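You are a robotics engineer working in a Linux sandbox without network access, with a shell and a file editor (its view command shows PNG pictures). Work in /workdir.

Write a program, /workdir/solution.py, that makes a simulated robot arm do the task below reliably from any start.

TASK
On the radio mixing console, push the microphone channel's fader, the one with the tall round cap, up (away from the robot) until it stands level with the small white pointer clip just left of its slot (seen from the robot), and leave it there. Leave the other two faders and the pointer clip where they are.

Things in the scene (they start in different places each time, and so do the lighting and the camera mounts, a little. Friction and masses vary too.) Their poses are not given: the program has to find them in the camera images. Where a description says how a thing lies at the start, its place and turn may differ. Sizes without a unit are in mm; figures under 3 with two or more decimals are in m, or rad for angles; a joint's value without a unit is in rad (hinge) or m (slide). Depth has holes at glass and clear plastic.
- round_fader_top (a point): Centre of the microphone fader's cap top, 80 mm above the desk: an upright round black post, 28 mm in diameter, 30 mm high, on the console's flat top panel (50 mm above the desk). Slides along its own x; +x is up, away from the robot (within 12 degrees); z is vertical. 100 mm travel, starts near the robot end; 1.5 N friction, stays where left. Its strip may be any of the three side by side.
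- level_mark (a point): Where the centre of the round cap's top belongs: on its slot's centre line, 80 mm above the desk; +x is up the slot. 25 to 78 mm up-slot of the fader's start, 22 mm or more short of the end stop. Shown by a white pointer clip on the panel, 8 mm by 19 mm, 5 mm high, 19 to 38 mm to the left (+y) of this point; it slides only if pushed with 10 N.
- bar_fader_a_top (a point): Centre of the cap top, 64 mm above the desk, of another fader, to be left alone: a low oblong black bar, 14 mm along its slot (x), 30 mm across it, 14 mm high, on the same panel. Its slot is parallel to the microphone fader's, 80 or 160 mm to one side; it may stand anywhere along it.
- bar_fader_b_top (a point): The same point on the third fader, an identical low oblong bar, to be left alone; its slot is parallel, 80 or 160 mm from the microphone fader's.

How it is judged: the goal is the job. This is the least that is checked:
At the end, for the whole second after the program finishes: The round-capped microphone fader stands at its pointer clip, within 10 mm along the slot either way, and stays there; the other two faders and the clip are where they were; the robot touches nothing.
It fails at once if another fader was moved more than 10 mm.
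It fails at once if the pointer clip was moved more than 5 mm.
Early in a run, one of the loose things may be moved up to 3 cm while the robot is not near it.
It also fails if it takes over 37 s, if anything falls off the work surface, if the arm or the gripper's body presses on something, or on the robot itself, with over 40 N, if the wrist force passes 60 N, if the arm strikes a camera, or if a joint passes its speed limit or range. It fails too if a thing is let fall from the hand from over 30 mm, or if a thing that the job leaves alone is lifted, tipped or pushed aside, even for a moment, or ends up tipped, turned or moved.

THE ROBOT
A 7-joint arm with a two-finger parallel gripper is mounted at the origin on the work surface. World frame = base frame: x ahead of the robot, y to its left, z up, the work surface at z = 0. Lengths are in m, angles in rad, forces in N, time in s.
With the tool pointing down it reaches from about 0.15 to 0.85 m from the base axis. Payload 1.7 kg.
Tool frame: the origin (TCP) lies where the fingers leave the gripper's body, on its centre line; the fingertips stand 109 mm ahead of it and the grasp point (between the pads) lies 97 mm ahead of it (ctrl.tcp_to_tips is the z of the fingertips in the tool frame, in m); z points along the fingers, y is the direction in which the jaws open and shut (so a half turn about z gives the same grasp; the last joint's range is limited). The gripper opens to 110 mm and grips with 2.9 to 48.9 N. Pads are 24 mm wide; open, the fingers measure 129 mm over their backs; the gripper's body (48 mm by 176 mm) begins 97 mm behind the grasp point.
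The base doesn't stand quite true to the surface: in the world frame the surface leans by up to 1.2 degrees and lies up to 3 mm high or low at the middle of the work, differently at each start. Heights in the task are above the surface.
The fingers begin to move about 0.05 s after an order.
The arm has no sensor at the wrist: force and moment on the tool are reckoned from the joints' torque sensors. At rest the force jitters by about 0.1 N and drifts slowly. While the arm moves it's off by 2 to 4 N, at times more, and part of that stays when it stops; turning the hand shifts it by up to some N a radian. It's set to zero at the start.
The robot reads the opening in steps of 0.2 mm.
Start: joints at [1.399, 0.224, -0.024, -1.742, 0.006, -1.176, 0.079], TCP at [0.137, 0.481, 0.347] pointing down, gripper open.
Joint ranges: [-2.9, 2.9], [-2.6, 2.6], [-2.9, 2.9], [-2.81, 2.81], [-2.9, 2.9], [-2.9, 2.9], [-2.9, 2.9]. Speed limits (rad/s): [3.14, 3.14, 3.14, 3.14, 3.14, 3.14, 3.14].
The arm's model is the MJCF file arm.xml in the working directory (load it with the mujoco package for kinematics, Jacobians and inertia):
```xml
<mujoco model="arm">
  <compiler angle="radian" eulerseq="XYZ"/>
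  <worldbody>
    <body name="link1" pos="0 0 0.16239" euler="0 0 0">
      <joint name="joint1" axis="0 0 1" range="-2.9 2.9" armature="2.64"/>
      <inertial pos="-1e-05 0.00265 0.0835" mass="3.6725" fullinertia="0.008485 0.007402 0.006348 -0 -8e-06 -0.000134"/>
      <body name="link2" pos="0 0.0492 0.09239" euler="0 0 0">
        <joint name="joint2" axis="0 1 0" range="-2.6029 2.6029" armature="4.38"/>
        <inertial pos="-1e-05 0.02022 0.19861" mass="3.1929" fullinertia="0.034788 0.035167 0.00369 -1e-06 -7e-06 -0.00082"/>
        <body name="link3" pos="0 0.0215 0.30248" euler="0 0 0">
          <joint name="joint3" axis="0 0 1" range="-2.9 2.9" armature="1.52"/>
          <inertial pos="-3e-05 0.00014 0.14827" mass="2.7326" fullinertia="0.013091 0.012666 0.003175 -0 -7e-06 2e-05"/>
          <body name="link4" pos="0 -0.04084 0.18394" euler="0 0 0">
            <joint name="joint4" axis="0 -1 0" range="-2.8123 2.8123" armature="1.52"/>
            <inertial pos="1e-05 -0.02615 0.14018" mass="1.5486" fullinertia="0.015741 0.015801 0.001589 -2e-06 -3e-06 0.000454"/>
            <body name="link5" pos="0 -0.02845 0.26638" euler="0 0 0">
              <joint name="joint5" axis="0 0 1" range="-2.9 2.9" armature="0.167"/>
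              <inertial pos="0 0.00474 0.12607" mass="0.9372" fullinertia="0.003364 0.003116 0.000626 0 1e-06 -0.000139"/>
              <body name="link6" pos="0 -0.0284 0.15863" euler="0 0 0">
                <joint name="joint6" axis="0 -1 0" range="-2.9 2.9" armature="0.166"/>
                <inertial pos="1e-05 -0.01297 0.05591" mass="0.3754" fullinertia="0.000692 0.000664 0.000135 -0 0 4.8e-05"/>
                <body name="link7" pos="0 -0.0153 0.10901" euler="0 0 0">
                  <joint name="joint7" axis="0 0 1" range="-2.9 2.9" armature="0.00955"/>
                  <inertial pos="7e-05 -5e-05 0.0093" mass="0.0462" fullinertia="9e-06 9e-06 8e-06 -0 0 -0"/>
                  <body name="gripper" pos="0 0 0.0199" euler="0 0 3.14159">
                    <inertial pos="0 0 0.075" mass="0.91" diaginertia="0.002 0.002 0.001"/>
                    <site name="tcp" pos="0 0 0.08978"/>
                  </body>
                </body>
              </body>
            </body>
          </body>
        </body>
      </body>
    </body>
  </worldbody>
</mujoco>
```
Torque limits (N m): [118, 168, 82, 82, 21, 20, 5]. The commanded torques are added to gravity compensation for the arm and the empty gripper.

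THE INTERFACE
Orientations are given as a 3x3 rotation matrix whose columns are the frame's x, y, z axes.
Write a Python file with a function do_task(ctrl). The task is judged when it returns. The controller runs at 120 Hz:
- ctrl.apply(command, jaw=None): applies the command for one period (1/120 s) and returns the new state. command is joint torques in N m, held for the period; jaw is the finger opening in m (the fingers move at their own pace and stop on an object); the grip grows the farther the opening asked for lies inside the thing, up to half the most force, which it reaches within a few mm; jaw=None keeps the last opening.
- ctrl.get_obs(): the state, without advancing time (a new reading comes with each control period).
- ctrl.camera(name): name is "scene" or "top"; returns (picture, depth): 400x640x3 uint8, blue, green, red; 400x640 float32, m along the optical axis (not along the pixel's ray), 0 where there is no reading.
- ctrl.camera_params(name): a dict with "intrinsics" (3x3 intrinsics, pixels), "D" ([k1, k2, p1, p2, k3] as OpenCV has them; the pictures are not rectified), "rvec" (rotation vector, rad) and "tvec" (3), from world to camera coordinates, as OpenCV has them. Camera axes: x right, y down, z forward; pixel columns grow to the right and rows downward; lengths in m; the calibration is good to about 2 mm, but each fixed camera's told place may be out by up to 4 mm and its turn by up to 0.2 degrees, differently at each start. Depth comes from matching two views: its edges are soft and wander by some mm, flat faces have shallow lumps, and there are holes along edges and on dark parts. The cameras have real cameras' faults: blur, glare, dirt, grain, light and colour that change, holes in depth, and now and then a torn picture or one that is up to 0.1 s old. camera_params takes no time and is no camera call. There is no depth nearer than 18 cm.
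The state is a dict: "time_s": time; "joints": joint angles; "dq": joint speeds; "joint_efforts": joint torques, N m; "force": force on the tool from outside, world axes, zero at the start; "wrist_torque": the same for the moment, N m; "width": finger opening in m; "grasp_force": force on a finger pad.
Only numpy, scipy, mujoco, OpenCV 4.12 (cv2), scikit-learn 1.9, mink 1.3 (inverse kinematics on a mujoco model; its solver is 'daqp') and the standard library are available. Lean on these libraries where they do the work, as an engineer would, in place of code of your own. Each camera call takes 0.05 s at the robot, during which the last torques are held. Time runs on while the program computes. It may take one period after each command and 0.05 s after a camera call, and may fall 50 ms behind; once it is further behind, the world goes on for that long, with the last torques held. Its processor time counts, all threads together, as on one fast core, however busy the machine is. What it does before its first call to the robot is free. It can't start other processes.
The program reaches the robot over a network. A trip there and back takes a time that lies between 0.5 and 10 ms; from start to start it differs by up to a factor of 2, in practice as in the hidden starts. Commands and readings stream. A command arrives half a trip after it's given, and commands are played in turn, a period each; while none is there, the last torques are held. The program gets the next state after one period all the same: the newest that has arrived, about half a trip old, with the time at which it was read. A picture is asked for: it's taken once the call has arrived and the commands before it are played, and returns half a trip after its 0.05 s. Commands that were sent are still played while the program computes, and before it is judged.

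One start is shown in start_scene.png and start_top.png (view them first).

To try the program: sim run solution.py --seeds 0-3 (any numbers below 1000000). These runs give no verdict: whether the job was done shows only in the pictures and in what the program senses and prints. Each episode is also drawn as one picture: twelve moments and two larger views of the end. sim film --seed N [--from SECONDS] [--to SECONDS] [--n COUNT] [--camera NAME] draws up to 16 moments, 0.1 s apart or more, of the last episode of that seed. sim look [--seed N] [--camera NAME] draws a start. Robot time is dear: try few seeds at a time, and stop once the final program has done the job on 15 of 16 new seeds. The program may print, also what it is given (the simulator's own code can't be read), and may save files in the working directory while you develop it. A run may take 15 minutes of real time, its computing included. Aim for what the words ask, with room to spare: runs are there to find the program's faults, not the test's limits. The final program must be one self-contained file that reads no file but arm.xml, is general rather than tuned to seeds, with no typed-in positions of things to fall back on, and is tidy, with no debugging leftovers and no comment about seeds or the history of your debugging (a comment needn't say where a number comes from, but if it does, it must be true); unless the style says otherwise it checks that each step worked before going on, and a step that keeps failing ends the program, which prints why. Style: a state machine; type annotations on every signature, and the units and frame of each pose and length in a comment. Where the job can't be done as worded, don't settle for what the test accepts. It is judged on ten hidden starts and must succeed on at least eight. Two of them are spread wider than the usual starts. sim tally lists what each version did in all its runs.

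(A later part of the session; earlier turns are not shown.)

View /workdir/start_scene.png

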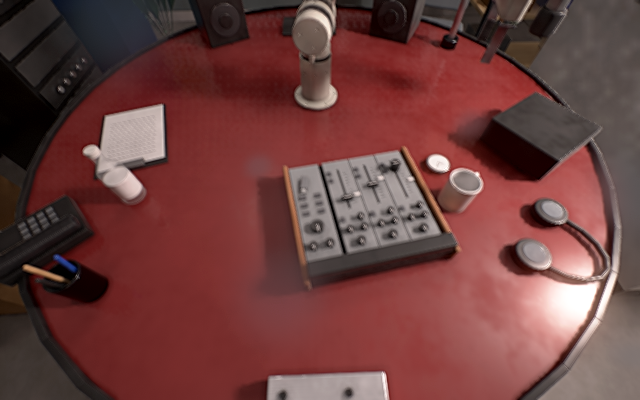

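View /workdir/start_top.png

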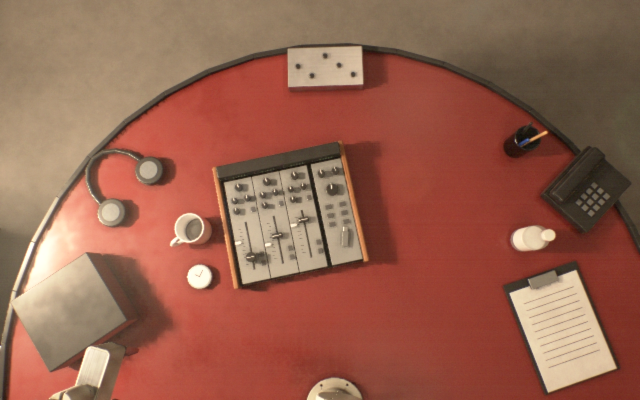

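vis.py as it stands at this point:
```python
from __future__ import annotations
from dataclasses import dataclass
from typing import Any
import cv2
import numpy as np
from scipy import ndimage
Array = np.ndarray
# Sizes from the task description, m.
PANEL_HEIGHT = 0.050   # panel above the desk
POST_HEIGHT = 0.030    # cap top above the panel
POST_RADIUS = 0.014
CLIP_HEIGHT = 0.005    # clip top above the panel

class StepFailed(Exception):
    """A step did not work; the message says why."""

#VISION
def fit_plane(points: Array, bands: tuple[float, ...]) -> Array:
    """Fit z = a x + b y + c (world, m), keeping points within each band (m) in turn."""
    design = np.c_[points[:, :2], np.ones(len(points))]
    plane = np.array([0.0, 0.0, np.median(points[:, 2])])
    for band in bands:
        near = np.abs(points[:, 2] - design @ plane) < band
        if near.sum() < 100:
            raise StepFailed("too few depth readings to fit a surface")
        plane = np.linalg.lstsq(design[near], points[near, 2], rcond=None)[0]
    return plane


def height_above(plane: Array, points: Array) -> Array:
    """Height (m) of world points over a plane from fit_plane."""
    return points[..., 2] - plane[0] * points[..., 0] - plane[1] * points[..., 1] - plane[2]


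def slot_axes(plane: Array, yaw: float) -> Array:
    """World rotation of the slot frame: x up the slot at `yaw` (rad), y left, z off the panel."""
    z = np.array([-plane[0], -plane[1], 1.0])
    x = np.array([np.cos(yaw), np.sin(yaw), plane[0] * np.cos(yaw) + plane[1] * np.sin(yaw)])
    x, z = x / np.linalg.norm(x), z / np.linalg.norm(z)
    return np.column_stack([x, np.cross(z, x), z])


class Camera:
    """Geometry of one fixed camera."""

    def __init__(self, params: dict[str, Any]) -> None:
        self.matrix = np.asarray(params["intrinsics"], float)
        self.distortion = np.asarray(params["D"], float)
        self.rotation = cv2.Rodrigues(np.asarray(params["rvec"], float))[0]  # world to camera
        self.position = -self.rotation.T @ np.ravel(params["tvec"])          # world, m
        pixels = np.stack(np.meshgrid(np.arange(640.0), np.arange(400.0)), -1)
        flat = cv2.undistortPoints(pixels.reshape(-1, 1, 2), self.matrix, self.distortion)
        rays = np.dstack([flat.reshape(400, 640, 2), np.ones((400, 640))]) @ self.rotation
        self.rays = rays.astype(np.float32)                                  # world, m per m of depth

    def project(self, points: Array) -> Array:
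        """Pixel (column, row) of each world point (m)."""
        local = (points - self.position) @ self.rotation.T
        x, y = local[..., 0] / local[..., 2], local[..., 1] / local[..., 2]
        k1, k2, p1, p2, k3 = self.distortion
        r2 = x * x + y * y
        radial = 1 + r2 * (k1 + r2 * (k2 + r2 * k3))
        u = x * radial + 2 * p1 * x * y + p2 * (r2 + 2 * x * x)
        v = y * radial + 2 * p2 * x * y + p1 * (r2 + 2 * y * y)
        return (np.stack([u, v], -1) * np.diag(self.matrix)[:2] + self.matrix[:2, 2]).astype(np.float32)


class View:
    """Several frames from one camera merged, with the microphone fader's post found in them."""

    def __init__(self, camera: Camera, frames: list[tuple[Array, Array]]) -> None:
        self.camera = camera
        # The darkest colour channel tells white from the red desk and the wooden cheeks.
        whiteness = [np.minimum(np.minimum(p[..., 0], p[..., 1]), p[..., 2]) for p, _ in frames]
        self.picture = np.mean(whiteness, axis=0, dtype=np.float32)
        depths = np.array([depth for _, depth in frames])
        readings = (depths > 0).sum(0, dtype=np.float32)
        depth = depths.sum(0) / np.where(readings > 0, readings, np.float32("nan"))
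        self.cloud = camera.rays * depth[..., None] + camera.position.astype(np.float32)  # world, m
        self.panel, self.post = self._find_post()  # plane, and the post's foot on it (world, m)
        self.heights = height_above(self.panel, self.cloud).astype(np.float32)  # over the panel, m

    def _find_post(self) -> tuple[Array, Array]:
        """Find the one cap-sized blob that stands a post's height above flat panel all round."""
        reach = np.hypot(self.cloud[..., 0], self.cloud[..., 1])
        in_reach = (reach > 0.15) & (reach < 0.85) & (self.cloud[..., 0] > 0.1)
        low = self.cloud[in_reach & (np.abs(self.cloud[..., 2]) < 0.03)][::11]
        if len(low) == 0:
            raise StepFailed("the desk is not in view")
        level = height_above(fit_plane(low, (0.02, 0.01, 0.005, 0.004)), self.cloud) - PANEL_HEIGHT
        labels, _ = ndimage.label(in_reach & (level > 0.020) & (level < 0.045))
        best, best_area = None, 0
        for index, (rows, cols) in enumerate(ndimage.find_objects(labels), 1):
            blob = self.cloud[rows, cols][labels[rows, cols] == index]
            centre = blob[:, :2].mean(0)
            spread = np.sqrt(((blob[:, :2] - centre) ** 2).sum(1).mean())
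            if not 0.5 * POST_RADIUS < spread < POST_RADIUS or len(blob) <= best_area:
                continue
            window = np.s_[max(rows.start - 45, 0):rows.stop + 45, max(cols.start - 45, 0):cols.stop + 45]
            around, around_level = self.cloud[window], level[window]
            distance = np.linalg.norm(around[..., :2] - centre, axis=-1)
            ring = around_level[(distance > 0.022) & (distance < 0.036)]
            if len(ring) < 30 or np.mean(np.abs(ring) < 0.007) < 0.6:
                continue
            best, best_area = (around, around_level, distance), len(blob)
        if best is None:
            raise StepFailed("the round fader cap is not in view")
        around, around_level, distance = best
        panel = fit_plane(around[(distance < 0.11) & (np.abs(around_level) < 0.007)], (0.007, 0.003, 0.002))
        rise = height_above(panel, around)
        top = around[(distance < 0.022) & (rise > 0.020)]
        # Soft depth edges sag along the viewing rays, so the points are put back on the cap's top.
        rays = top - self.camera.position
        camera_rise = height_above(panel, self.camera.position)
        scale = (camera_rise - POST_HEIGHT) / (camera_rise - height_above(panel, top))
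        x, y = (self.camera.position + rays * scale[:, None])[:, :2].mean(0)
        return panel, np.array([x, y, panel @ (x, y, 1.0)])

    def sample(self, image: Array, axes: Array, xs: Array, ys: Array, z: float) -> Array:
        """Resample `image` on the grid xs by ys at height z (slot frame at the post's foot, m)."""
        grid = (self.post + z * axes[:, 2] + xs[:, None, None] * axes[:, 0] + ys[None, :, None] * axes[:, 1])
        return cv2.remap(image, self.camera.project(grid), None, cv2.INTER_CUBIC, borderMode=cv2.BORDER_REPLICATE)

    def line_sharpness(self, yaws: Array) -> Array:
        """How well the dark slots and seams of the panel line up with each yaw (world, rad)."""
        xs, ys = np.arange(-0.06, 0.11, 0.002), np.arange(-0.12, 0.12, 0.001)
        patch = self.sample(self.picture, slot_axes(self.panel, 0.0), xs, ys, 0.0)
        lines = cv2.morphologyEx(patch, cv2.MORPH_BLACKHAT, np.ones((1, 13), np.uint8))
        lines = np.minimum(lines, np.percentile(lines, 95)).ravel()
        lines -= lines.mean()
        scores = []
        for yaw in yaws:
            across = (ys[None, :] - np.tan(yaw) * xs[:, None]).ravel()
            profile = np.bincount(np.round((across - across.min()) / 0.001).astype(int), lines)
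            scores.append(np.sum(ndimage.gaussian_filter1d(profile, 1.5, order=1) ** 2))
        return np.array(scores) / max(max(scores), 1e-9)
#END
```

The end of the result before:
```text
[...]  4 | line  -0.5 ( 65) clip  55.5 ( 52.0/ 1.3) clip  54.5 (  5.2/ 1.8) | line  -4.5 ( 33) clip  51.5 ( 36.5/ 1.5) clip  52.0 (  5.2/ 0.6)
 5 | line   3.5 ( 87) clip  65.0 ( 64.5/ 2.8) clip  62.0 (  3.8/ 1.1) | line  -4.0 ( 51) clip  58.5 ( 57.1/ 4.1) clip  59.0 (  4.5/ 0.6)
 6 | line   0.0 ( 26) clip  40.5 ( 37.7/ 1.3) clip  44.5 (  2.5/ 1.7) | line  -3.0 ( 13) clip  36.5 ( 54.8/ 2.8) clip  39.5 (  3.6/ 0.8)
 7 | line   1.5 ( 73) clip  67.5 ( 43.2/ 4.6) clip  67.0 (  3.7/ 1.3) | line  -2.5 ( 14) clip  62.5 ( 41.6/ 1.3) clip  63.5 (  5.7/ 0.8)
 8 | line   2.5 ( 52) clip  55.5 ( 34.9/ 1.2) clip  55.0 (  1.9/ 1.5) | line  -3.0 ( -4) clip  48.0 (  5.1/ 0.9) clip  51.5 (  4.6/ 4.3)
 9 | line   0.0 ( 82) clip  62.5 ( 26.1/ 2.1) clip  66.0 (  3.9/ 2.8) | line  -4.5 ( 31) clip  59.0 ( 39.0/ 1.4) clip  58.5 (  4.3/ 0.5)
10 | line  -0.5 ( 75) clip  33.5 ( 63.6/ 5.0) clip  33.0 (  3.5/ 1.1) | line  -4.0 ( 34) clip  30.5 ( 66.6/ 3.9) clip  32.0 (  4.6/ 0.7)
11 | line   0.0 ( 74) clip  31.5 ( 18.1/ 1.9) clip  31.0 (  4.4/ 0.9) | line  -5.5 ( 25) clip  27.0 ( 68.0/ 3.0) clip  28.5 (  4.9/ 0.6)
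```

```bash
cd /workdir; cat > head.txt <<'E'
"""Push the microphone fader of a mixing console up to its pointer clip.

The arm parks clear of both cameras and measures how far the round cap is from its clip.
It pushes the cap with the shut fingers, parks, measures again and corrects what is left.

Units are m, rad, s and N. Frames:
  world: the robot's base frame.
  slot:  origin at the foot of the round post, x up the slot, y to the left, z off the panel.
  tool:  z along the fingers, y the way the jaws open.
"""
from __future__ import annotations

from dataclasses import dataclass
from enum import Enum, auto
from typing import Any, Callable

import cv2
import mink
import mujoco
import numpy as np
from scipy import ndimage
from scipy.spatial.transform import Rotation

Array = np.ndarray

# The console and the gripper, m.
PANEL_HEIGHT = 0.050       # panel above the desk
POST_HEIGHT = 0.030        # round cap's top above the panel
POST_RADIUS = 0.014
CLIP_HEIGHT = 0.005        # clip's top above the panel
FINGER_HALF_WIDTH = 0.012  # along tool x
CONTACT = POST_RADIUS + FINGER_HALF_WIDTH  # fingertips' centre to post's axis while pushing

# The motions.
PARK = np.array([0.24, 0.0, 0.18])  # fingertips clear of both cameras' views, world, m
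HOVER_HEIGHT = 0.060       # fingertips while travelling, slot z, m
PUSH_HEIGHT = 0.016        # fingertips while pushing, slot z, m
STANDOFF = 0.016           # free space beside the post on the way down, slot x, m
FIRST_PUSH_SHORT = 0.004   # held back until the cameras' offset is known, slot x, m
JAW_SHUT = 0.001           # finger opening, m
PUSH_SPEED = 0.035         # mean, m/s
FORCE_LIMIT = 14.0         # change of force on the tool that stops a guarded move, N

# The checks.
TOLERANCE = 0.0025         # cap to clip when done, slot x, m
MAX_OFFSET = 0.012         # largest believable error of a seen position, m
MAX_FAILURES = 3           # per state
MAX_PUSHES = 4
LAST_APPROACH = 27.0       # no push is begun later than this, s

PERIOD = 1 / 120           # s
FRAMES = 4                 # pictures merged per camera and look
CAMERA_TRUST = {"top": 0.4, "scene": 0.6}  # share in positions; the scene camera is nearer


class StepFailed(Exception):
    """A step did not work; the message says why."""


E
cat > tail.txt <<'E'

    def cap_line(self, axes: Array) -> tuple[float, float]:
        """Slot x (m) and contrast (grey levels) of the white line across the cap's centre."""
        band = self.sample(self.picture, axes, SLOT_XS, np.arange(-0.008, 0.0085, 0.001), POST_HEIGHT)
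        x, contrast = peak_near(ridge(band, 0.008), 0.0, 0.008)
        return (x, contrast) if contrast > MIN_CONTRAST else (0.0, MIN_CONTRAST / 2)

    def clip_scores(self, axes: Array) -> Array:
        """For each of SLOT_XS, how much the lane left of the slot looks like a white, raised clip."""
        lane = np.arange(0.023, 0.0345, 0.001)  # slot y, m
        white = self.sample(self.picture, axes, SLOT_XS, lane, CLIP_HEIGHT)
        raised = self.sample(np.nan_to_num(self.heights), axes, SLOT_XS, lane, CLIP_HEIGHT)
        return ridge(white, 0.010) + GREY_PER_METRE * ridge(np.clip(raised, 0.0, 0.007), 0.010)


@dataclass
class Fader:
    """The microphone fader as the cameras see it."""

    foot: Array  # foot of the post on the panel, world, m
    axes: Array  # rotation of the slot frame, world
    gap: float   # from the cap's centre to the clip, slot x, m


def measure_fader(views: dict[str, View]) -> Fader:
    """Combine the views. Each measures the gap by itself, so its calibration error cancels."""
    feet = np.array([view.post for view in views.values()])
    if np.linalg.norm(np.ptp(feet, axis=0)) > 2 * MAX_OFFSET:
        raise StepFailed("the cameras disagree about where the round cap is")
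    yaws = np.radians(np.arange(-25.0, 25.1, 0.5))  # world, rad
    yaw = yaws[np.argmax(sum(view.line_sharpness(yaws) for view in views.values()))]

    feet, lines, scores = [], [], []
    for view in views.values():
        axes = slot_axes(view.panel, yaw)
        line_x, contrast = view.cap_line(axes)
        feet.append(view.post + line_x * axes[:, 0])
        lines.append(contrast)
        scores.append(np.interp(SLOT_XS + line_x, SLOT_XS, view.clip_scores(axes)))

    total = np.sum(scores, axis=0)
    clip_x = SLOT_XS[total.argmax()]
    rival = total[np.abs(SLOT_XS - clip_x) > 0.012].max()
    if total.max() < max(2 * MIN_CONTRAST, 1.5 * rival):
        raise StepFailed("the pointer clip does not stand out from the panel")
    gaps, contrasts = np.transpose([peak_near(score, clip_x, 0.006) for score in scores])
    weights = np.clip(np.minimum(contrasts, lines), 0.1, 40.0)

    trust = [CAMERA_TRUST[name] for name in views]
    panel = np.average([view.panel for view in views.values()], axis=0, weights=trust)
    return Fader(foot=np.average(feet, axis=0, weights=trust), axes=slot_axes(panel, yaw),
                 gap=float(np.average(gaps, weights=weights)))


class Arm:
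    """Straight fingertip moves: mink turns them into joint references, a torque PID follows."""

    BANDWIDTH = 20.0                                            # rad/s
    EXTRA_INERTIA = np.array([0, 0, 0, 0, 0.05, 0.05, 0.005])   # stiffens the wrist, kg m^2
    INTEGRAL_RATE = 5.0                                         # 1/s
    INTEGRAL_LIMIT = np.array([8, 8, 6, 6, 2, 2, 0.8])          # N m
    TORQUE_LIMIT = 0.7 * np.array([118, 168, 82, 82, 21, 20, 5])  # N m

    def __init__(self, ctrl: Any) -> None:
        self.ctrl = ctrl
        self.model = mujoco.MjModel.from_xml_path("arm.xml")
        self.model.opt.gravity[:] = 0  # the robot compensates gravity itself
        self.data = mujoco.MjData(self.model)
        self.reference = mink.Configuration(self.model)
        self.tool_task = mink.FrameTask("tcp", "site", position_cost=1.0, orientation_cost=0.5)
        self.posture_task = mink.PostureTask(self.model, cost=[0, 0, 0.003, 0, 0.003, 0, 0])
        self.limits = [mink.ConfigurationLimit(self.model, min_distance_from_limits=0.05)]
        self.finger_length = float(ctrl.tcp_to_tips)  # tool z, m
        self.obs = ctrl.get_obs()
        self.reference.update(np.array(self.obs["joints"]))
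        self.posture_task.set_target_from_configuration(self.reference)
        self.velocity = np.zeros(7)  # of the reference, rad/s
        self.integral = np.zeros(7)  # N m

    def tips(self, joints: Array) -> tuple[Array, Array]:
        """Fingertips' centre (world, m) and tool rotation (world) at `joints` (rad)."""
        self.data.qpos[:] = joints
        mujoco.mj_kinematics(self.model, self.data)
        site = self.data.site("tcp")
        rotation = site.xmat.reshape(3, 3).copy()
        return site.xpos + self.finger_length * rotation[:, 2], rotation

    def position(self) -> Array:
        """Measured centre of the fingertips, world, m."""
        return self.tips(self.obs["joints"])[0]

    def pointing_down(self, axes: Array) -> Array:
        """Tool rotation (world) with z against `axes`' z and x along its x, the nearer way round."""
        present = self.tips(self.reference.q)[1]
        sign = 1.0 if present[:, 0] @ axes[:, 0] >= 0 else -1.0
        return axes * np.array([sign, -sign, -1.0])

    def _step(self, velocity: Array) -> None:
        """Advance the reference at `velocity` (rad/s) for one period and follow it."""
        acceleration = np.clip((velocity - self.velocity) / PERIOD, -10.0, 10.0)
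        self.data.qpos[:], self.data.qvel[:] = self.reference.q, velocity
        mujoco.mj_forward(self.model, self.data)
        inertia = np.array([self._inertia_times(unit) for unit in np.eye(7)])
        gains = inertia + np.diag(self.EXTRA_INERTIA)
        spring = gains @ (self.reference.q - self.obs["joints"]) * self.BANDWIDTH ** 2
        damper = gains @ (velocity - self.obs["dq"]) * 1.6 * self.BANDWIDTH
        self.integral = np.clip(self.integral + self.INTEGRAL_RATE * PERIOD * spring,
                                -self.INTEGRAL_LIMIT, self.INTEGRAL_LIMIT)
        torque = inertia @ acceleration + self.data.qfrc_bias + spring + damper + self.integral
        self.obs = self.ctrl.apply(np.clip(torque, -self.TORQUE_LIMIT, self.TORQUE_LIMIT), jaw=JAW_SHUT)
        self.reference.integrate_inplace(velocity, PERIOD)
        self.velocity = velocity

    def _inertia_times(self, vector: Array) -> Array:
        product = np.zeros(7)
        mujoco.mj_mulM(self.model, self.data, product, vector)
        return product

    def hold(self, duration: float) -> None:
        """Hold the reference still for `duration` (s)."""
        for _ in range(round(duration / PERIOD)):
            self._step(np.zeros(7))

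    def rest(self) -> None:
        """Leave the still arm on gravity compensation, which is safe to hold while not stepping."""
        self.integral[:] = 0
        self.obs = self.ctrl.apply(np.zeros(7))

    def resume(self) -> None:
        """Restart the reference from where the arm is."""
        self.obs = self.ctrl.get_obs()
        self.reference.update(np.array(self.obs["joints"]))
        self.velocity = np.zeros(7)

    def move(self, goal: Array, rotation: Array, duration: float, guarded: bool = False) -> None:
        """Move the fingertips straight to `goal` (world, m), turning the tool to `rotation` (world)."""
        start, start_rotation = self.tips(self.reference.q)
        turn = Rotation.from_matrix(start_rotation.T @ rotation).as_rotvec()
        rest_force, load = np.array(self.obs["force"]), np.zeros(3)  # world, N
        steps = round(duration / PERIOD)
        for phase in np.arange(1, steps + 1) / steps:
            share = phase ** 3 * (10 - 15 * phase + 6 * phase ** 2)  # minimum jerk
            tool = start_rotation @ Rotation.from_rotvec(share * turn).as_matrix()
            tcp = start + share * (goal - start) - self.finger_length * tool[:, 2]
            self.tool_task.set_target(mink.SE3.from_rotation_and_translation(mink.SO3.from_matrix(tool), tcp))
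            self._step(mink.solve_ik(self.reference, [self.tool_task, self.posture_task], PERIOD,
                                     "daqp", damping=1e-4, limits=self.limits))
            load += 0.3 * (self.obs["force"] - rest_force - load)
            if guarded and np.linalg.norm(load) > FORCE_LIMIT:
                self.resume()
                self.integral[:] = 0
                raise StepFailed(f"the fingers met {np.linalg.norm(load):.0f} N")
        self.hold(0.15)
        miss = np.linalg.norm(self.position() - goal)
        if miss > 0.004:
            raise StepFailed(f"the fingertips ended {miss * 1e3:.0f} mm from their goal")


class State(Enum):
    PARK = auto()
    LOOK = auto()
    DECIDE = auto()
    APPROACH = auto()
    DESCEND = auto()
    PUSH = auto()
    WITHDRAW = auto()
    DONE = auto()
    FAILED = auto()


class FaderJob:
    """The state machine. Each handler does its step, checks it and returns the next state."""

    fader: Fader  # from the latest look
    tool: Array   # tool rotation for pushing, world

    def __init__(self, ctrl: Any) -> None:
        self.ctrl = ctrl
        self.cameras = {name: Camera(ctrl.camera_params(name)) for name in CAMERA_TRUST}
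        self.arm = Arm(ctrl)
        self.pushes = 0
        self.direction = 1.0                # +1 pushes up the slot, -1 down
        self.offset = 0.0                   # seen less true position of the post, slot x, m
        self.pushed_to: Array | None = None  # post's axis by the arm's joints after a push, world, m
        # For each state: its handler, and the state to go to if it fails.
        self.states: dict[State, tuple[Callable[[], State], State]] = {
            State.PARK: (self.park, State.PARK),
            State.LOOK: (self.look, State.LOOK),
            State.DECIDE: (self.decide, State.FAILED),
            State.APPROACH: (self.approach, State.PARK),
            State.DESCEND: (self.descend, State.WITHDRAW),
            State.PUSH: (self.push, State.WITHDRAW),
            State.WITHDRAW: (self.withdraw, State.WITHDRAW),
        }

    def run(self) -> None:
        state, failures = State.PARK, dict.fromkeys(State, 0)
        while state not in (State.DONE, State.FAILED):
            handler, recovery = self.states[state]
            try:
                state = handler()
            except StepFailed as reason:
                print(f"{state.name} failed: {reason}")
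                failures[state] += 1
                if failures[state] < MAX_FAILURES:
                    state = recovery
                    continue
                if recovery is State.WITHDRAW:
                    self.lift_clear()
                state = State.FAILED
        self.arm.rest()
        print("Done: the fader stands at its clip." if state is State.DONE else "Gave up, for the reason above.")

    def beside_post(self, along: float, height: float) -> Array:
        """Fingertip position (world, m) at slot x = `along` and slot z = `height` (m)."""
        return self.fader.foot + self.fader.axes @ (along - self.offset, 0.0, height)

    def capture(self, name: str, count: int) -> View:
        """Take `count` frames with the arm at rest and find the post in them."""
        self.arm.rest()
        try:
            return View(self.cameras[name], [self.ctrl.camera(name) for _ in range(count)])
        finally:
            self.arm.resume()

    def park(self) -> State:
        distance = np.linalg.norm(PARK - self.arm.position())
        self.arm.move(PARK, self.arm.pointing_down(np.eye(3)), 0.7 + 2.8 * distance)
        if self.arm.obs["width"] > JAW_SHUT + 0.003:
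            raise StepFailed("the fingers have not shut")
        return State.LOOK

    def look(self) -> State:
        views = {}
        for name in self.cameras:
            try:
                views[name] = self.capture(name, FRAMES)
            except StepFailed as reason:
                print(f"{name} camera: {reason}")
        if not views:
            raise StepFailed("neither camera shows the round cap")
        self.fader = measure_fader(views)
        self.arm.resume()
        print(f"{self.arm.obs['time_s']:.1f} s: the clip is {self.fader.gap * 1e3:+.1f} mm up-slot of the cap")
        return State.DECIDE

    def decide(self) -> State:
        if abs(self.fader.gap) <= TOLERANCE:
            return State.DONE
        if self.pushes >= MAX_PUSHES or self.arm.obs["time_s"] > LAST_APPROACH:
            raise StepFailed(f"out of pushes or time, {self.fader.gap * 1e3:+.1f} mm from the clip")
        if self.pushed_to is not None:
            offset = float((self.fader.foot - self.pushed_to) @ self.fader.axes[:, 0])
            if abs(offset) <= MAX_OFFSET:
                self.offset = offset
            else:
                print(f"The cap is {offset * 1e3:+.0f} mm from where it was pushed to; pushing afresh.")
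            self.pushed_to = None
        self.direction = float(np.sign(self.fader.gap))
        self.tool = self.arm.pointing_down(self.fader.axes)
        return State.APPROACH

    def approach(self) -> State:
        hover = self.beside_post(-self.direction * (CONTACT + STANDOFF), HOVER_HEIGHT)
        self.arm.move(hover, self.tool, 0.7 + 2.8 * np.linalg.norm(hover - self.arm.position()))
        return State.DESCEND

    def descend(self) -> State:
        goal = self.beside_post(-self.direction * (CONTACT + STANDOFF), PUSH_HEIGHT)
        self.arm.move(goal, self.tool, 0.8, guarded=True)
        return State.PUSH

    def push(self) -> State:
        travel = self.fader.gap - (self.direction * FIRST_PUSH_SHORT if self.pushes == 0 else 0.0)
        self.pushes += 1
        goal = self.beside_post(travel - self.direction * CONTACT, PUSH_HEIGHT)
        self.arm.move(goal, self.tool, 0.4 + (STANDOFF + abs(travel)) / PUSH_SPEED, guarded=True)
        self.pushed_to = self.arm.position() + self.direction * CONTACT * self.fader.axes[:, 0]
        return State.WITHDRAW

    def withdraw(self) -> State:
        along, _, up = self.fader.axes.T
        clear = self.arm.position() - self.direction * 0.008 * along
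        self.arm.move(clear, self.tool, 0.35)
        self.arm.move(clear + (HOVER_HEIGHT - (clear - self.fader.foot) @ up) * up, self.tool, 0.55)
        return State.PARK


def do_task(ctrl: Any) -> None:
    cv2.setNumThreads(1)
    FaderJob(ctrl).run()
E
python - <<'E'
v=open('vis.py').read().split('#VISION\n')[1].split('#END')[0]
mid='''def ridge(band: Array, half_width: float) -> Array:
    """How far a band sampled on SLOT_XS rises over both its neighbours `half_width` (m) away."""
    profile = ndimage.gaussian_filter1d(band.mean(axis=1), 0.0015 / SLOT_STEP, mode="nearest")
    shift = round(half_width / SLOT_STEP)
    padded = np.pad(profile, shift, mode="edge")
    return profile - np.maximum(padded[:-2 * shift], padded[2 * shift:])


def peak_near(scores: Array, centre: float, radius: float) -> tuple[float, float]:
    """Slot x (m) and value of the best of `scores` within `radius` of slot x = `centre` (m)."""
    index = np.argmax(np.where(np.abs(SLOT_XS - centre) <= radius, scores, -np.inf))
    return float(SLOT_XS[index]), float(scores[index])


'''
h=open('head.txt').read().replace('''is nearer
''','''is nearer
SLOT_STEP = 0.0005         # m
SLOT_XS = np.arange(-0.035, 0.100, SLOT_STEP)  # where the clip is looked for, slot x, m
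MIN_CONTRAST = 8.0         # grey levels
GREY_PER_METRE = 2500.0    # weight of the clip's height against its whiteness
''')
open('solution.py','w').write(h+mid+v+open('tail.txt').read())
E
cat > dbg.py <<'E'
import pickle,time,numpy as np,sys
src=open('solution.py').read()
import types
S=types.ModuleType('S');sys.modules['S']=S;exec(src,S.__dict__)
def do_task(ctrl):
    log=[];caps=[];fs=[]
    st=S.Arm._step
    def step(self,v):
        st(self,v);log.append(np.r_[self.obs['time_s'],self.position(),self.tips(self.reference.q)[0],self.obs['force'],self.obs['joints'],self.reference.q,self.obs['width']])
    S.Arm._step=step
    vi=S.View.__init__
    def vinit(self,c,fr): caps.append((c.position,fr));vi(self,c,fr)
    S.View.__init__=vinit
    mf=S.measure_fader
    def m(v):
        f=mf(v);fs.append((f.foot,f.axes,f.gap));print('   foot',(f.foot*1e3).round(1),'yaw %.1f'%np.degrees(np.arctan2(f.axes[1,0],f.axes[0,0])),end=' ')
        for n in v:
            try: print(n,'%.1f'%(1e3*mf({n:v[n]}).gap),end=' ') if DETAIL else 0
            except S.StepFailed: print(n,'none',end=' ')
        return f
    S.measure_fader=m
    try: S.do_task(ctrl)
    finally: pickle.dump(dict(log=np.array(log),caps=caps,fs=fs,p={n:ctrl.camera_params(n) for n in('top','scene')}),open('data/r_%d.pkl'%time.time_ns(),'wb'))
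DETAIL=True
E
sim run dbg.py --seeds 0; ls pics data
```

```text
seed 0: ran (19.58 s, 0.12 s of it while the program computed)
  peaks (forces smoothed over 0.04 s; joint_speed as a share of its limit): {'wrist_N': 2.29, 'joint_speed': 0.37}
  printed:
       foot [487.4   0.   54.8] yaw 10.5 top 67.0 scene 66.5 2.7 s: the clip is +66.7 mm up-slot of the cap
       foot [547.3  12.4  55. ] yaw 10.5 top 5.0 scene 5.5 11.2 s: the clip is +5.0 mm up-slot of the cap
       foot [551.1  12.9  55. ] yaw 10.5 top 1.0 scene 2.0 18.3 s: the clip is +1.5 mm up-slot of the cap
    Done: the fader stands at its clip.
seed 0 drawn, picture: /workdir/pics/film_17_0.png
1 run
data:
r_1799220955501787731.pkl
s0.pkl
s1.pkl
s10.pkl
s11.pkl
s2.pkl
s3.pkl
s4.pkl
s5.pkl
s6.pkl
s7.pkl
s8.pkl
s9.pkl

pics:
film_17_0.png
```

View /workdir/pics/film_17_0.png

```bash
cd /workdir; cat > pl.py <<'E'
import pickle,glob,numpy as np,sys
np.set_printoptions(suppress=True,linewidth=200,precision=1)
d=pickle.load(open(sorted(glob.glob('data/r_*'))[-1],'rb'));L=d['log']
for r in L[::20]: print('%.2f'%r[0],r[1:4]*1e3,(r[1:4]-r[4:7])*1e3,r[7:10],(r[10:17]-r[17:24])*1e3,'%.1f'%(r[24]*1e3))
E
python pl.py; sim film --seed 0 --from 4.5 --to 8.5 --n 6 --camera scene
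```

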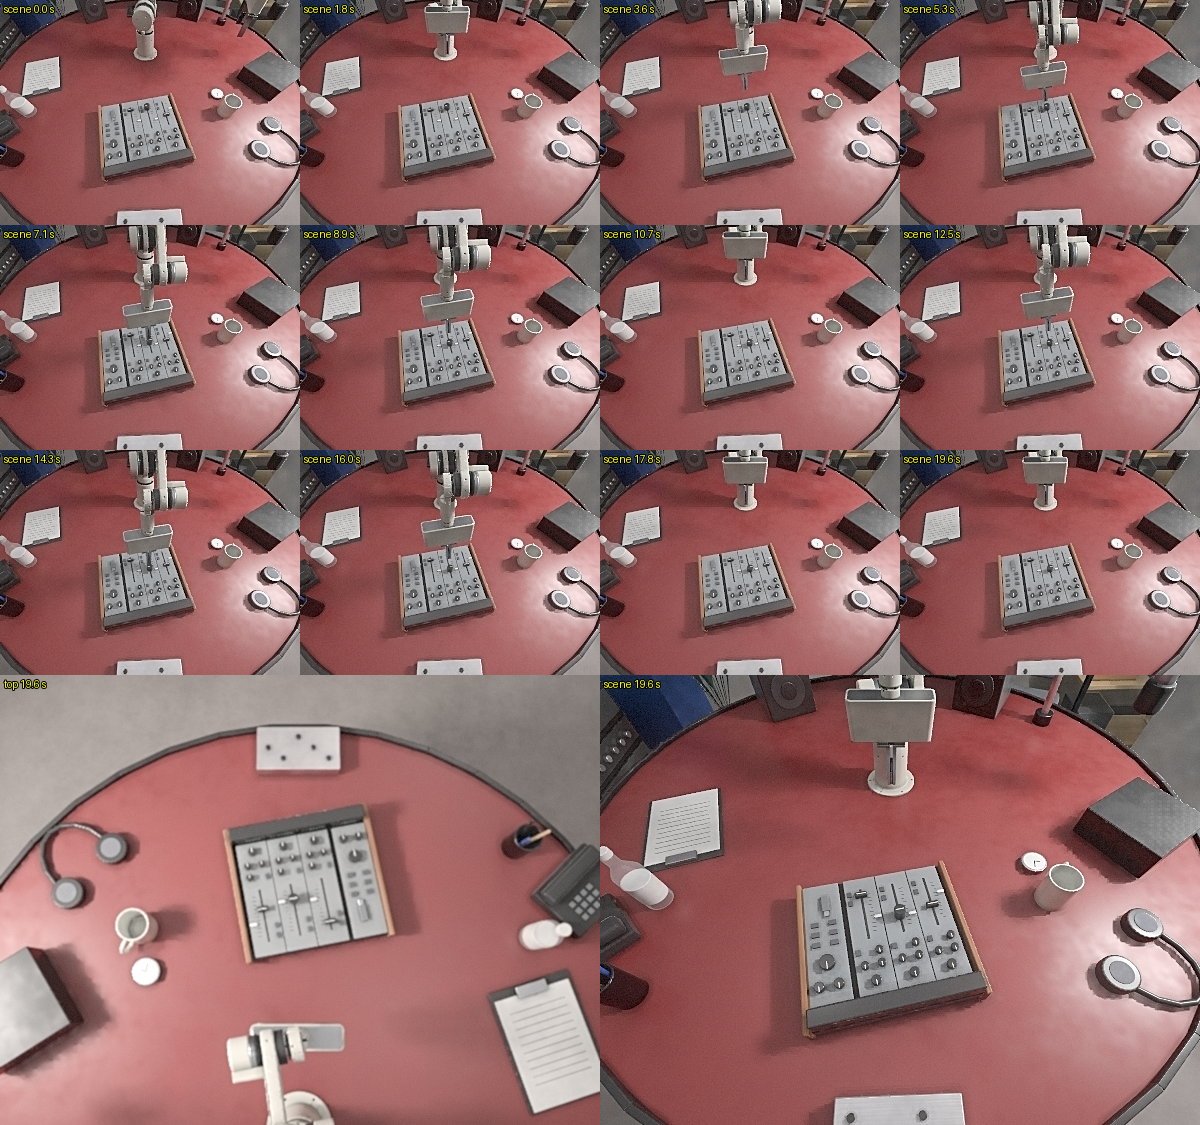

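```text
0.01 [136.5 480.7 237.9] [-0.  0. -0.] [-0.1 -0.  -0. ] [ 0.  0. -0.  0.  0.  0. -0.] 110.3
0.17 [136.4 478.5 237.7] [-0.6  0.3  0.1] [-0.6  1.3  0.5] [ 0.4  0.9  1.2  1.4 -0.3 -1.8 -4.4] 96.7
0.34 [139.7 464.  236.1] [-0.3 -0.3  0.2] [-1.9 -0.3 -0.2] [ 0.7  0.3  0.7  0.7 -1.5 -2.6 -9.5] 70.4
0.51 [147.  433.7 232.4] [ 0.4 -0.2  0.1] [-0.9  0.8 -1.3] [ 0.2  0.1  0.2  0.2 -2.  -0.9 -6.7] 43.5
0.68 [156.7 386.5 226.6] [-0.1  0.1  0.1] [ 0.   1.5 -1.1] [ 0.   0.1  0.   0.4  0.4 -0.3 -4.3] 16.7
0.84 [169.  325.3 219. ] [-1.1  0.5 -0.1] [1.5 1.1 0.6] [ 0.1  0.2 -0.2  0.4  4.5 -0.  -2.3] 1.7
1.01 [184.7 255.1 210.6] [-0.5  0.4 -0. ] [ 3.5  0.3 -1.2] [ 0.3  0.3 -0.2  0.3  2.   0.   0.9] 1.1
1.18 [200.5 183.6 202.1] [-0.   0.3 -0. ] [ 3.6 -1.4 -0.4] [ 0.5  0.2 -0.   0.2  0.3  0.4  4.9] 0.9
1.34 [214.6 117.7 194.1] [-0.1  0.1 -0.1] [ 3.2 -3.2  0.2] [ 0.5  0.2  0.2 -0.1 -0.1  0.2 21.5] 0.9
1.51 [226.1  64.  187.6] [-0.2  0.1 -0.1] [ 5.  -2.8 -1.1] [ 0.6 -0.1  0.2 -0.3 -0.1  0.  20. ] 0.9
1.68 [234.7  24.8 183.5] [ 0.4 -1.5  0.4] [ 5.  -2.9 -1.7] [ 0.6 -2.1 -3.3 -0.3 -3.7  0.2  7.1] 0.9
1.84 [238.9   4.8 181. ] [ 0.2 -1.5  0.2] [ 5.3 -3.8 -1.8] [ 0.1 -1.  -2.2 -0.2 -3.9  0.1 -1.2] 0.9
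2.01 [240.   -0.3 180. ] [ 0.  -0.6 -0. ] [ 6.  -2.8 -2.1] [-0.5 -0.1 -0.6 -0.1 -1.1  0.1 -4.1] 0.9
2.17 [240.1  -0.5 179.8] [ 0.1 -0.5 -0.2] [ 5.8 -2.7 -2.5] [-3.4  1.   1.6 -0.1  0.1  0.2 -4.4] 0.9
2.77 [240.7  -1.2 179.6] [-0.4 -0.8  0.2] [ 5.1 -2.9 -2.5] [ 2.5 -0.3 -2.5  0.2 -2.7 -1.7  7.9] 0.9
2.93 [252.8  -1.7 175.2] [-0.9 -0.8 -0.3] [ 4.5 -3.9 -1.5] [ 0.  -0.3 -0.5 -1.2 -2.  -1.2  9.1] 0.9
3.10 [284.3  -2.3 165.6] [-0.4 -0.2 -0.1] [ 5.  -4.  -1.4] [-0.3 -0.2  0.3 -0.4 -0.5 -0.6  6.2] 0.9
3.27 [329.4  -3.9 151.6] [-0.2  0.   0.1] [ 3.5 -4.8  0.9] [-0.  -0.6  0.2 -0.2 -0.1 -0.3  3.4] 0.9
3.43 [377.8  -5.8 136.3] [-0.2  0.   0.1] [ 1.7 -4.5 -1.1] [ 0.2 -0.5 -0.  -0.3 -0.  -0.1  0.2] 0.9
3.60 [417.6  -7.5 123.7] [-0.1 -0.   0. ] [ 2.1 -3.5 -1.8] [ 0.1 -0.3 -0.2 -0.3  0.1  0.1 -2.5] 0.9
3.77 [440.4  -8.3 116.5] [-0.  0. -0.] [ 3.  -4.  -1.9] [-0.1 -0.1  0.1 -0.1  0.2  0.2 -3.7] 0.9
3.93 [446.4  -8.  114.6] [ 0.2  0.6 -0.1] [ 2.2 -4.3 -1.3] [-1.3  0.2  2.7  0.1 -0.3 -0.  -3.3] 0.9
4.10 [446.5  -8.3 114.5] [ 0.4  0.2 -0.1] [ 2.2 -3.9 -1.2] [-1.9  0.4  2.5  0.4 -0.3 -0.  -3.1] 0.9
4.27 [447.2  -8.6 113. ] [ 1.  -0.   0.5] [ 3.4 -4.2 -0.5] [-1.1  0.2  0.7  2.   0.3 -0.6 -2.4] 0.9
4.43 [447.   -8.3 101.5] [0.8 0.  0.5] [ 3.4 -3.6 -1.2] [-0.2  0.2 -0.1  1.8  0.4 -0.7 -1.5] 0.9
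4.60 [446.2  -8.4  84.6] [ 0.1 -0.3  0.3] [ 3.8 -4.4  0.2] [ 0.4 -0.1 -1.3  0.5  0.3 -0.5 -0.5] 0.9
4.77 [446.1  -8.6  73. ] [-0.1 -0.6  0.2] [ 3.2 -4.4 -0.3] [ 1.1 -0.1 -2.5  0.2  0.4 -0.2 -0. ] 0.9
4.93 [446.1  -8.   70.7] [-0.  -0.1  0. ] [ 3.2 -4.3 -0.2] [ 1.3  0.  -1.5 -0.   0.3  0.2  0. ] 0.9
5.10 [446.1  -7.6  70.6] [-0.   0.3 -0.1] [ 3.  -4.6 -0.4] [ 1.   0.2 -0.4 -0.1  0.3  0.4  0. ] 0.9
5.27 [446.1  -7.7  70.4] [-0.3  0.2 -0.2] [ 3.  -4.8 -0.1] [ 0.3  0.  -0.  -0.8  0.4  0.7 -0.1] 0.9
5.43 [447.   -7.5  70.1] [-0.8  0.1 -0.6] [ 2.5 -4.9 -0.6] [ 0.  -0.1  0.1 -2.2  0.6  1.8 -0.7] 0.9
5.60 [451.5  -6.9  70.4] [ 0.8  0.1 -0.3] [ 2.  -4.6 -1.2] [-0.3 -0.   0.  -1.   0.9  4.4 -1.7] 0.9
5.77 [456.   -6.2  70.6] [ 0.7 -0.  -0.1] [ 2.2 -4.8 -1.3] [-0.9 -0.1  0.1 -0.2  1.2  2.6 -3.4] 0.9
5.93 [461.8  -5.2  70.7] [ 0.1 -0.2 -0. ] [ 2.7 -4.8 -1.7] [-1.6 -0.1  0.3 -0.1  1.7  0.6 -5.5] 0.9
6.10 [468.   -3.8  70.6] [-1.4 -0.2 -0.1] [ 1.  -4.5 -0.9] [-0.9 -0.1 -0.2 -0.5  1.7 -3.2 -7.9] 0.9
6.27 [477.1  -2.1  70.6] [-0.9 -0.1 -0.1] [ 1.5 -5.2 -1.9] [-0.1  0.  -0.3 -0.4  0.8 -1.8 -4.6] 0.9
6.43 [486.8  -0.2  70.6] [-0.3  0.1 -0.1] [ 1.8 -4.6 -1.2] [ 0.   0.1 -0.  -0.2  0.4 -0.5 -1.1] 0.9
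6.60 [495.9   1.5  70.7] [-0.2  0.2 -0.1] [ 1.4 -4.7 -1.1] [ 0.   0.1  0.1 -0.2  0.6  0.   0.1] 0.9
6.77 [504.2   3.1  70.7] [-0.1  0.2 -0.1] [ 0.9 -3.6 -2.6] [ 0.1  0.   0.2 -0.2  0.3  0.  -0.1] 0.9
6.93 [511.3   4.4  70.7] [-0.1  0.2 -0.1] [ 0.7 -3.1 -2.2] [-0.   0.   0.4 -0.2  0.3  0.1  0.1] 0.9
7.10 [516.9   5.5  70.7] [-0.   0.3 -0.1] [ 0.  -3.3 -2.5] [-0.1  0.1  0.7 -0.1 -0.3  0.   0.2] 0.9
7.27 [520.8   6.3  70.8] [ 0.2  0.4 -0. ] [ 0.9 -3.  -2.6] [-0.3  0.   1.2  0.1 -0.6  0.1  0.5] 0.9
7.43 [523.    6.8  70.9] [0.3 0.5 0. ] [ 1.2 -4.1 -2.5] [-0.3 -0.1  1.6  0.1 -1.2  0.1  0.7] 0.9
7.60 [523.6   6.8  70.9] [0.1 0.4 0. ] [ 1.4 -2.7 -2.7] [ 0.1 -0.1  1.1  0.1 -1.4 -0.3  0.8] 0.9
7.77 [523.6   6.8  70.9] [0.  0.3 0. ] [ 1.6 -1.5 -2.5] [ 0.3 -0.   0.9  0.1 -1.5 -0.4  0.9] 1.1
7.93 [523.6   6.6  70.9] [0.4 0.2 0.1] [ 2.8 -1.5 -1.9] [ 0.3  0.5  0.4  1.1 -1.1 -0.7  1.1] 1.1
8.10 [518.5   4.6  71.2] [ 1.1 -0.9  0.3] [ 5.6 -2.2 -1.3] [-0.1  1.6 -0.8  3.6 -2.  -2.5  2.9] 0.9
8.27 [516.2   4.5  71. ] [ 0.4 -0.7  0.1] [ 5.6 -2.6 -1. ] [ 0.4  0.7 -1.1  1.3 -1.5 -0.9  3. ] 0.9
8.43 [515.9   4.7  71.5] [ 0.1 -0.5 -0. ] [ 5.1 -3.1 -1.3] [ 0.6  0.  -1.4 -0.3 -0.2  1.3  2.8] 0.9
8.60 [515.9   5.   86.1] [ 0.2 -0.  -0.6] [ 4.9 -3.9 -3. ] [ 0.6 -0.5 -0.8 -2.7  0.7  5.5  2.1] 0.9
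8.77 [515.9   5.4 108.6] [ 0.1  0.8 -0.6] [ 4.8 -3.7 -1.9] [ 0.2  0.3  0.5 -1.1  1.6  2.6  1.4] 0.9
8.93 [515.7   5.5 114.4] [-0.1  0.9 -0.4] [ 4.2 -3.3 -2.3] [-0.1  0.4  1.  -0.3  1.8  0.4  1.3] 0.9
9.10 [515.7   5.3 115. ] [-0.   0.8  0.1] [ 3.9 -3.5 -2.2] [-0.2 -0.3  0.8  0.2  1.7 -0.5  1.3] 0.9
9.27 [511.    4.4 117. ] [ 0.7 -0.1  0.9] [ 5.5 -3.4 -0.1] [-1.2 -0.1  0.3  2.5  1.2 -2.6 -2.5] 0.9
9.43 [487.4   4.  121.7] [-1.  -0.1  0.5] [ 5.  -3.8 -1.5] [ -0.5  -0.2   0.2   1.2   0.6  -5.2 -11.5] 0.9
9.60 [447.3   3.6 131. ] [-0.4  0.2  0.1] [ 5.4 -5.4 -0.7] [-0.2  0.1  0.   0.5  1.1 -2.  -7.9] 0.9
9.77 [395.1   2.7 143.7] [1.4 0.2 0. ] [ 4.8 -5.8 -0.8] [-0.1  0.2 -0.1  0.3  0.6  3.8 -3.9] 0.9
9.93 [337.9   1.2 157.1] [ 1.2 -0.4 -0.1] [ 4.3 -5.9  1.1] [ 0.1  0.3 -2.3  0.2  0.7  3.8 -2. ] 0.9
10.10 [288.    0.3 168.6] [ 0.3 -0.5 -0.1] [ 5.2 -3.7  0.8] [ 0.3  0.4 -2.7  0.2  0.5  1.5 -0.1] 0.9
10.27 [255.1   0.1 176.3] [ 0.1 -0.1 -0.1] [ 5.4 -6.3 -1.2] [ 0.1  0.3 -0.7 -0.   0.   0.5  2.2] 0.9
10.43 [241.3  -0.  179.6] [-0.1 -0.1 -0.1] [ 5.6 -5.5 -0.8] [ 0.  -0.   0.  -0.3 -0.2  0.2  3.5] 0.9
10.60 [239.8   0.2 180. ] [-0.2  0.2  0. ] [ 5.8 -4.9 -0.8] [ 0.  -0.5  1.5 -0.5 -0.3 -0.4  3.4] 0.9
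11.27 [239.7   0.2 180. ] [-0.2  0.1 -0. ] [ 5.6 -4.9 -0.6] [-0.6 -0.4  0.8 -0.3  0.3 -0.3 -0.2] 0.9
11.43 [246.1   0.6 178. ] [-1.1  0.3 -0.3] [ 3.  -4.8 -1. ] [-0.2 -0.5  1.6 -1.1  0.7 -1.8  8. ] 0.9
11.60 [271.7   0.8 172.1] [-0.3  0.2 -0.1] [ 2.2 -4.2  0.3] [ 1.8 -0.   0.4 -0.3 -1.3 -0.8  9.5] 0.9
11.77 [315.1   0.4 161.9] [ 0.  -0.8  0.2] [ 2.9 -5.1 -0.5] [ 0.7 -0.3 -0.2 -0.1 -3.8 -0.4  5.8] 0.9
11.93 [369.2   0.8 148.7] [-0.2 -1.3  0.2] [ 5.5 -4.1 -0.6] [ 0.7 -0.5 -3.3 -0.2 -0.8  0.   1.9] 0.9
12.10 [424.5   2.4 135.1] [-0.2 -0.5  0. ] [ 3.4 -4.6 -0.7] [ 0.3 -0.3 -1.3 -0.4  0.1  0.2 -0.9] 0.9
12.27 [470.4   3.6 124. ] [ 0.4  0.  -0.1] [ 1.5 -2.6 -1.4] [ 0.  -0.2 -0.2 -0.4  0.2  2.2 -2.2] 0.9
12.43 [499.    4.3 117.2] [ 1.3  0.3 -0.1] [ 2.5 -3.1 -0.6] [-0.2 -0.   0.7 -0.3  0.   4.5 -2.5] 0.9
12.60 [507.9   4.8 114.9] [ 0.7  0.7 -0.1] [ 3.9 -2.8 -0.2] [-2.2  0.1  3.5  0.1 -0.3  1.2 -2.4] 0.9
12.77 [508.1   4.  114.8] [ 0.4 -0.  -0.1] [ 3.8 -2.5 -0.4] [-1.8  0.4  1.6  0.6  0.1  0.1 -2.2] 0.9
12.93 [507.7   4.1 114.4] [-0.  -0.   0.2] [ 4.1 -2.9  0.1] [-0.2  0.3  0.1  1.   0.1 -1.7 -1.3] 0.9
13.10 [507.4   4.3 106.4] [-0.3  0.   0.7] [ 5.3 -2.7  1.1] [-0.1  0.2  0.   2.6  0.2 -5.4 -0.4] 0.9
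13.27 [507.5   4.3  89.8] [-0.2 -0.2  0.3] [ 3.9 -4.7 -0.1] [ 0.1  0.  -0.6  0.9  0.1 -2.1  0.3] 0.9
13.43 [507.6   4.2  75.7] [-0.1 -0.5  0.2] [ 1.9 -3.8  0.5] [ 0.5 -0.2 -1.6  0.2  0.3 -0.4  0.7] 0.9
13.60 [507.6   4.1  71. ] [-0.1 -0.6  0.1] [ 2.  -3.7  0.8] [ 0.8 -0.1 -2.1  0.   0.4  0.2  0.8] 0.9
13.77 [507.6   4.7  70.8] [-0.1 -0.  -0.1] [ 2.4 -3.9  0.5] [ 0.8  0.2 -1.  -0.1  0.5  0.4  0.7] 0.9
13.93 [507.6   5.3  70.4] [-0.7  0.4 -0.5] [ 1.8 -4.1  0.5] [ 0.9  0.1 -0.3 -1.5  0.6  1.   0.5] 0.9
14.10 [511.7   5.9  70.3] [ 0.1  0.4 -0.6] [ 1.1 -3.6  0.1] [ 0.6 -0.1 -0.2 -2.1  1.1  4.5 -0.7] 0.9
14.27 [518.1   7.   70.7] [ 0.7  0.4 -0.2] [ 0.7 -3.6 -0.4] [ 0.1 -0.1 -0.1 -0.7  1.7  3.6 -2.5] 0.9
14.43 [523.6   7.9  70.9] [ 0.1  0.2 -0.1] [ 0.6 -4.4  0.2] [-0.7 -0.1  0.1 -0.2  2.   0.8 -4. ] 0.9
14.60 [526.    8.2  70.8] [-1.4 -0.2 -0.1] [-0.3 -4.6  0.7] [-1.6 -0.1  0.5 -0.4  1.8 -3.4 -4.7] 0.9
14.77 [527.5   8.6  70.8] [-0.8 -0.1 -0.1] [ 0.1 -5.7 -0.9] [-1.2 -0.   1.3 -0.2 -0.3 -2.4 -4.4] 0.9
14.93 [527.7   8.6  70.9] [-0.7 -0.  -0.1] [ 0.4 -6.3 -1.2] [-0.6  0.1  1.3 -0.  -1.6 -2.4 -4.4] 1.1
15.10 [525.9   8.4  70.9] [1.5 0.5 0. ] [ 2.7 -4.2 -0.4] [ 0.1  1.9  1.6  3.4 -2.5 -1.3 -2.9] 0.9
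15.27 [521.    7.3  70.9] [1.3 0.2 0.1] [ 3.2 -4.7 -0.1] [ 0.7  1.1  0.7  2.1 -2.8 -0.  -1.7] 0.9
15.43 [519.9   7.1  70.9] [ 0.2 -0.   0. ] [ 3.5 -4.9 -0.5] [ 0.8  0.1 -0.1  0.1 -1.6  0.2 -1.8] 0.9
15.60 [520.1   7.3  77.6] [ 0.3  0.3 -0.6] [ 3.5 -5.5 -2.6] [ 1.1 -0.4 -0.3 -2.7 -0.5  5.7 -2.4] 0.9
15.77 [520.    7.1 100.9] [ 0.2  0.4 -0.5] [ 5.2 -3.5 -2.2] [ 0.8 -0.  -0.2 -1.6  0.5  3.7 -0.9] 0.9
15.93 [519.8   6.7 114.2] [ 0.   0.3 -0.5] [ 3.5 -2.3 -2.1] [ 0.1  0.5 -0.1 -0.5  1.   1.3  0.4] 0.9
16.10 [519.7   6.7 115. ] [-0.1  0.2  0.1] [ 3.7 -2.4 -2.4] [ 0.  -0.2 -0.1  0.1  1.  -0.5  0.5] 0.9
16.27 [519.    6.3 116.1] [ 0.9 -0.1  0.8] [ 4.3 -2.3 -1.8] [-1.  -0.2  0.3  2.2  0.7 -1.2 -0.6] 0.9
16.43 [503.1   5.3 119.3] [-0.7 -0.7  0.7] [ 5.  -3.4 -1.5] [-1.8 -0.2  0.5  1.8 -0.2 -5.5 -1.1] 0.9
16.60 [470.    5.1 126.6] [-0.6 -0.1  0.2] [ 6.3 -2.9 -1.6] [-0.5  0.   0.1  0.6  0.3 -3.1 -2.1] 0.9
16.77 [421.2   5.1 137.8] [-0.  1. -0.] [ 5.1 -3.6 -2.7] [-0.2  0.1 -0.1  0.5  4.3 -0.2 -2.9] 0.9
16.93 [365.5   3.5 151.1] [ 1.5  0.7 -0.1] [ 6.4 -6.3 -2. ] [-0.1  0.2 -0.3  0.2  2.6  4.9 -2.7] 0.9
17.10 [310.4   1.1 163.7] [ 0.6 -0.5 -0.1] [ 5.7 -4.5  0. ] [ 0.3  0.4 -3.4  0.3  1.2  2.5 -1.4] 0.9
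17.27 [268.7   0.4 173.3] [ 0.2 -0.3 -0.1] [ 4.8 -6.1 -1.9] [ 0.1  0.4 -1.5  0.1  0.2  0.9  1. ] 0.9
17.43 [245.9   0.  178.5] [-0.  -0.1 -0.1] [ 4.7 -7.2 -1.6] [ 0.   0.1 -0.2 -0.3 -0.2  0.3  2.9] 0.9
17.60 [239.9   0.1 180. ] [-0.2  0.1 -0. ] [ 4.2 -8.3 -3.3] [-0.  -0.3  0.7 -0.3 -0.2 -0.2  3.4] 0.9
17.77 [239.8   0.2 180.1] [-0.2  0.2  0.1] [ 4.2 -8.2 -3.4] [-0.  -0.7  1.3 -0.4 -0.2 -0.5  3.2] 0.9
picture: /workdir/pics/part_0_0.png
```

View /workdir/pics/part_0_0.png

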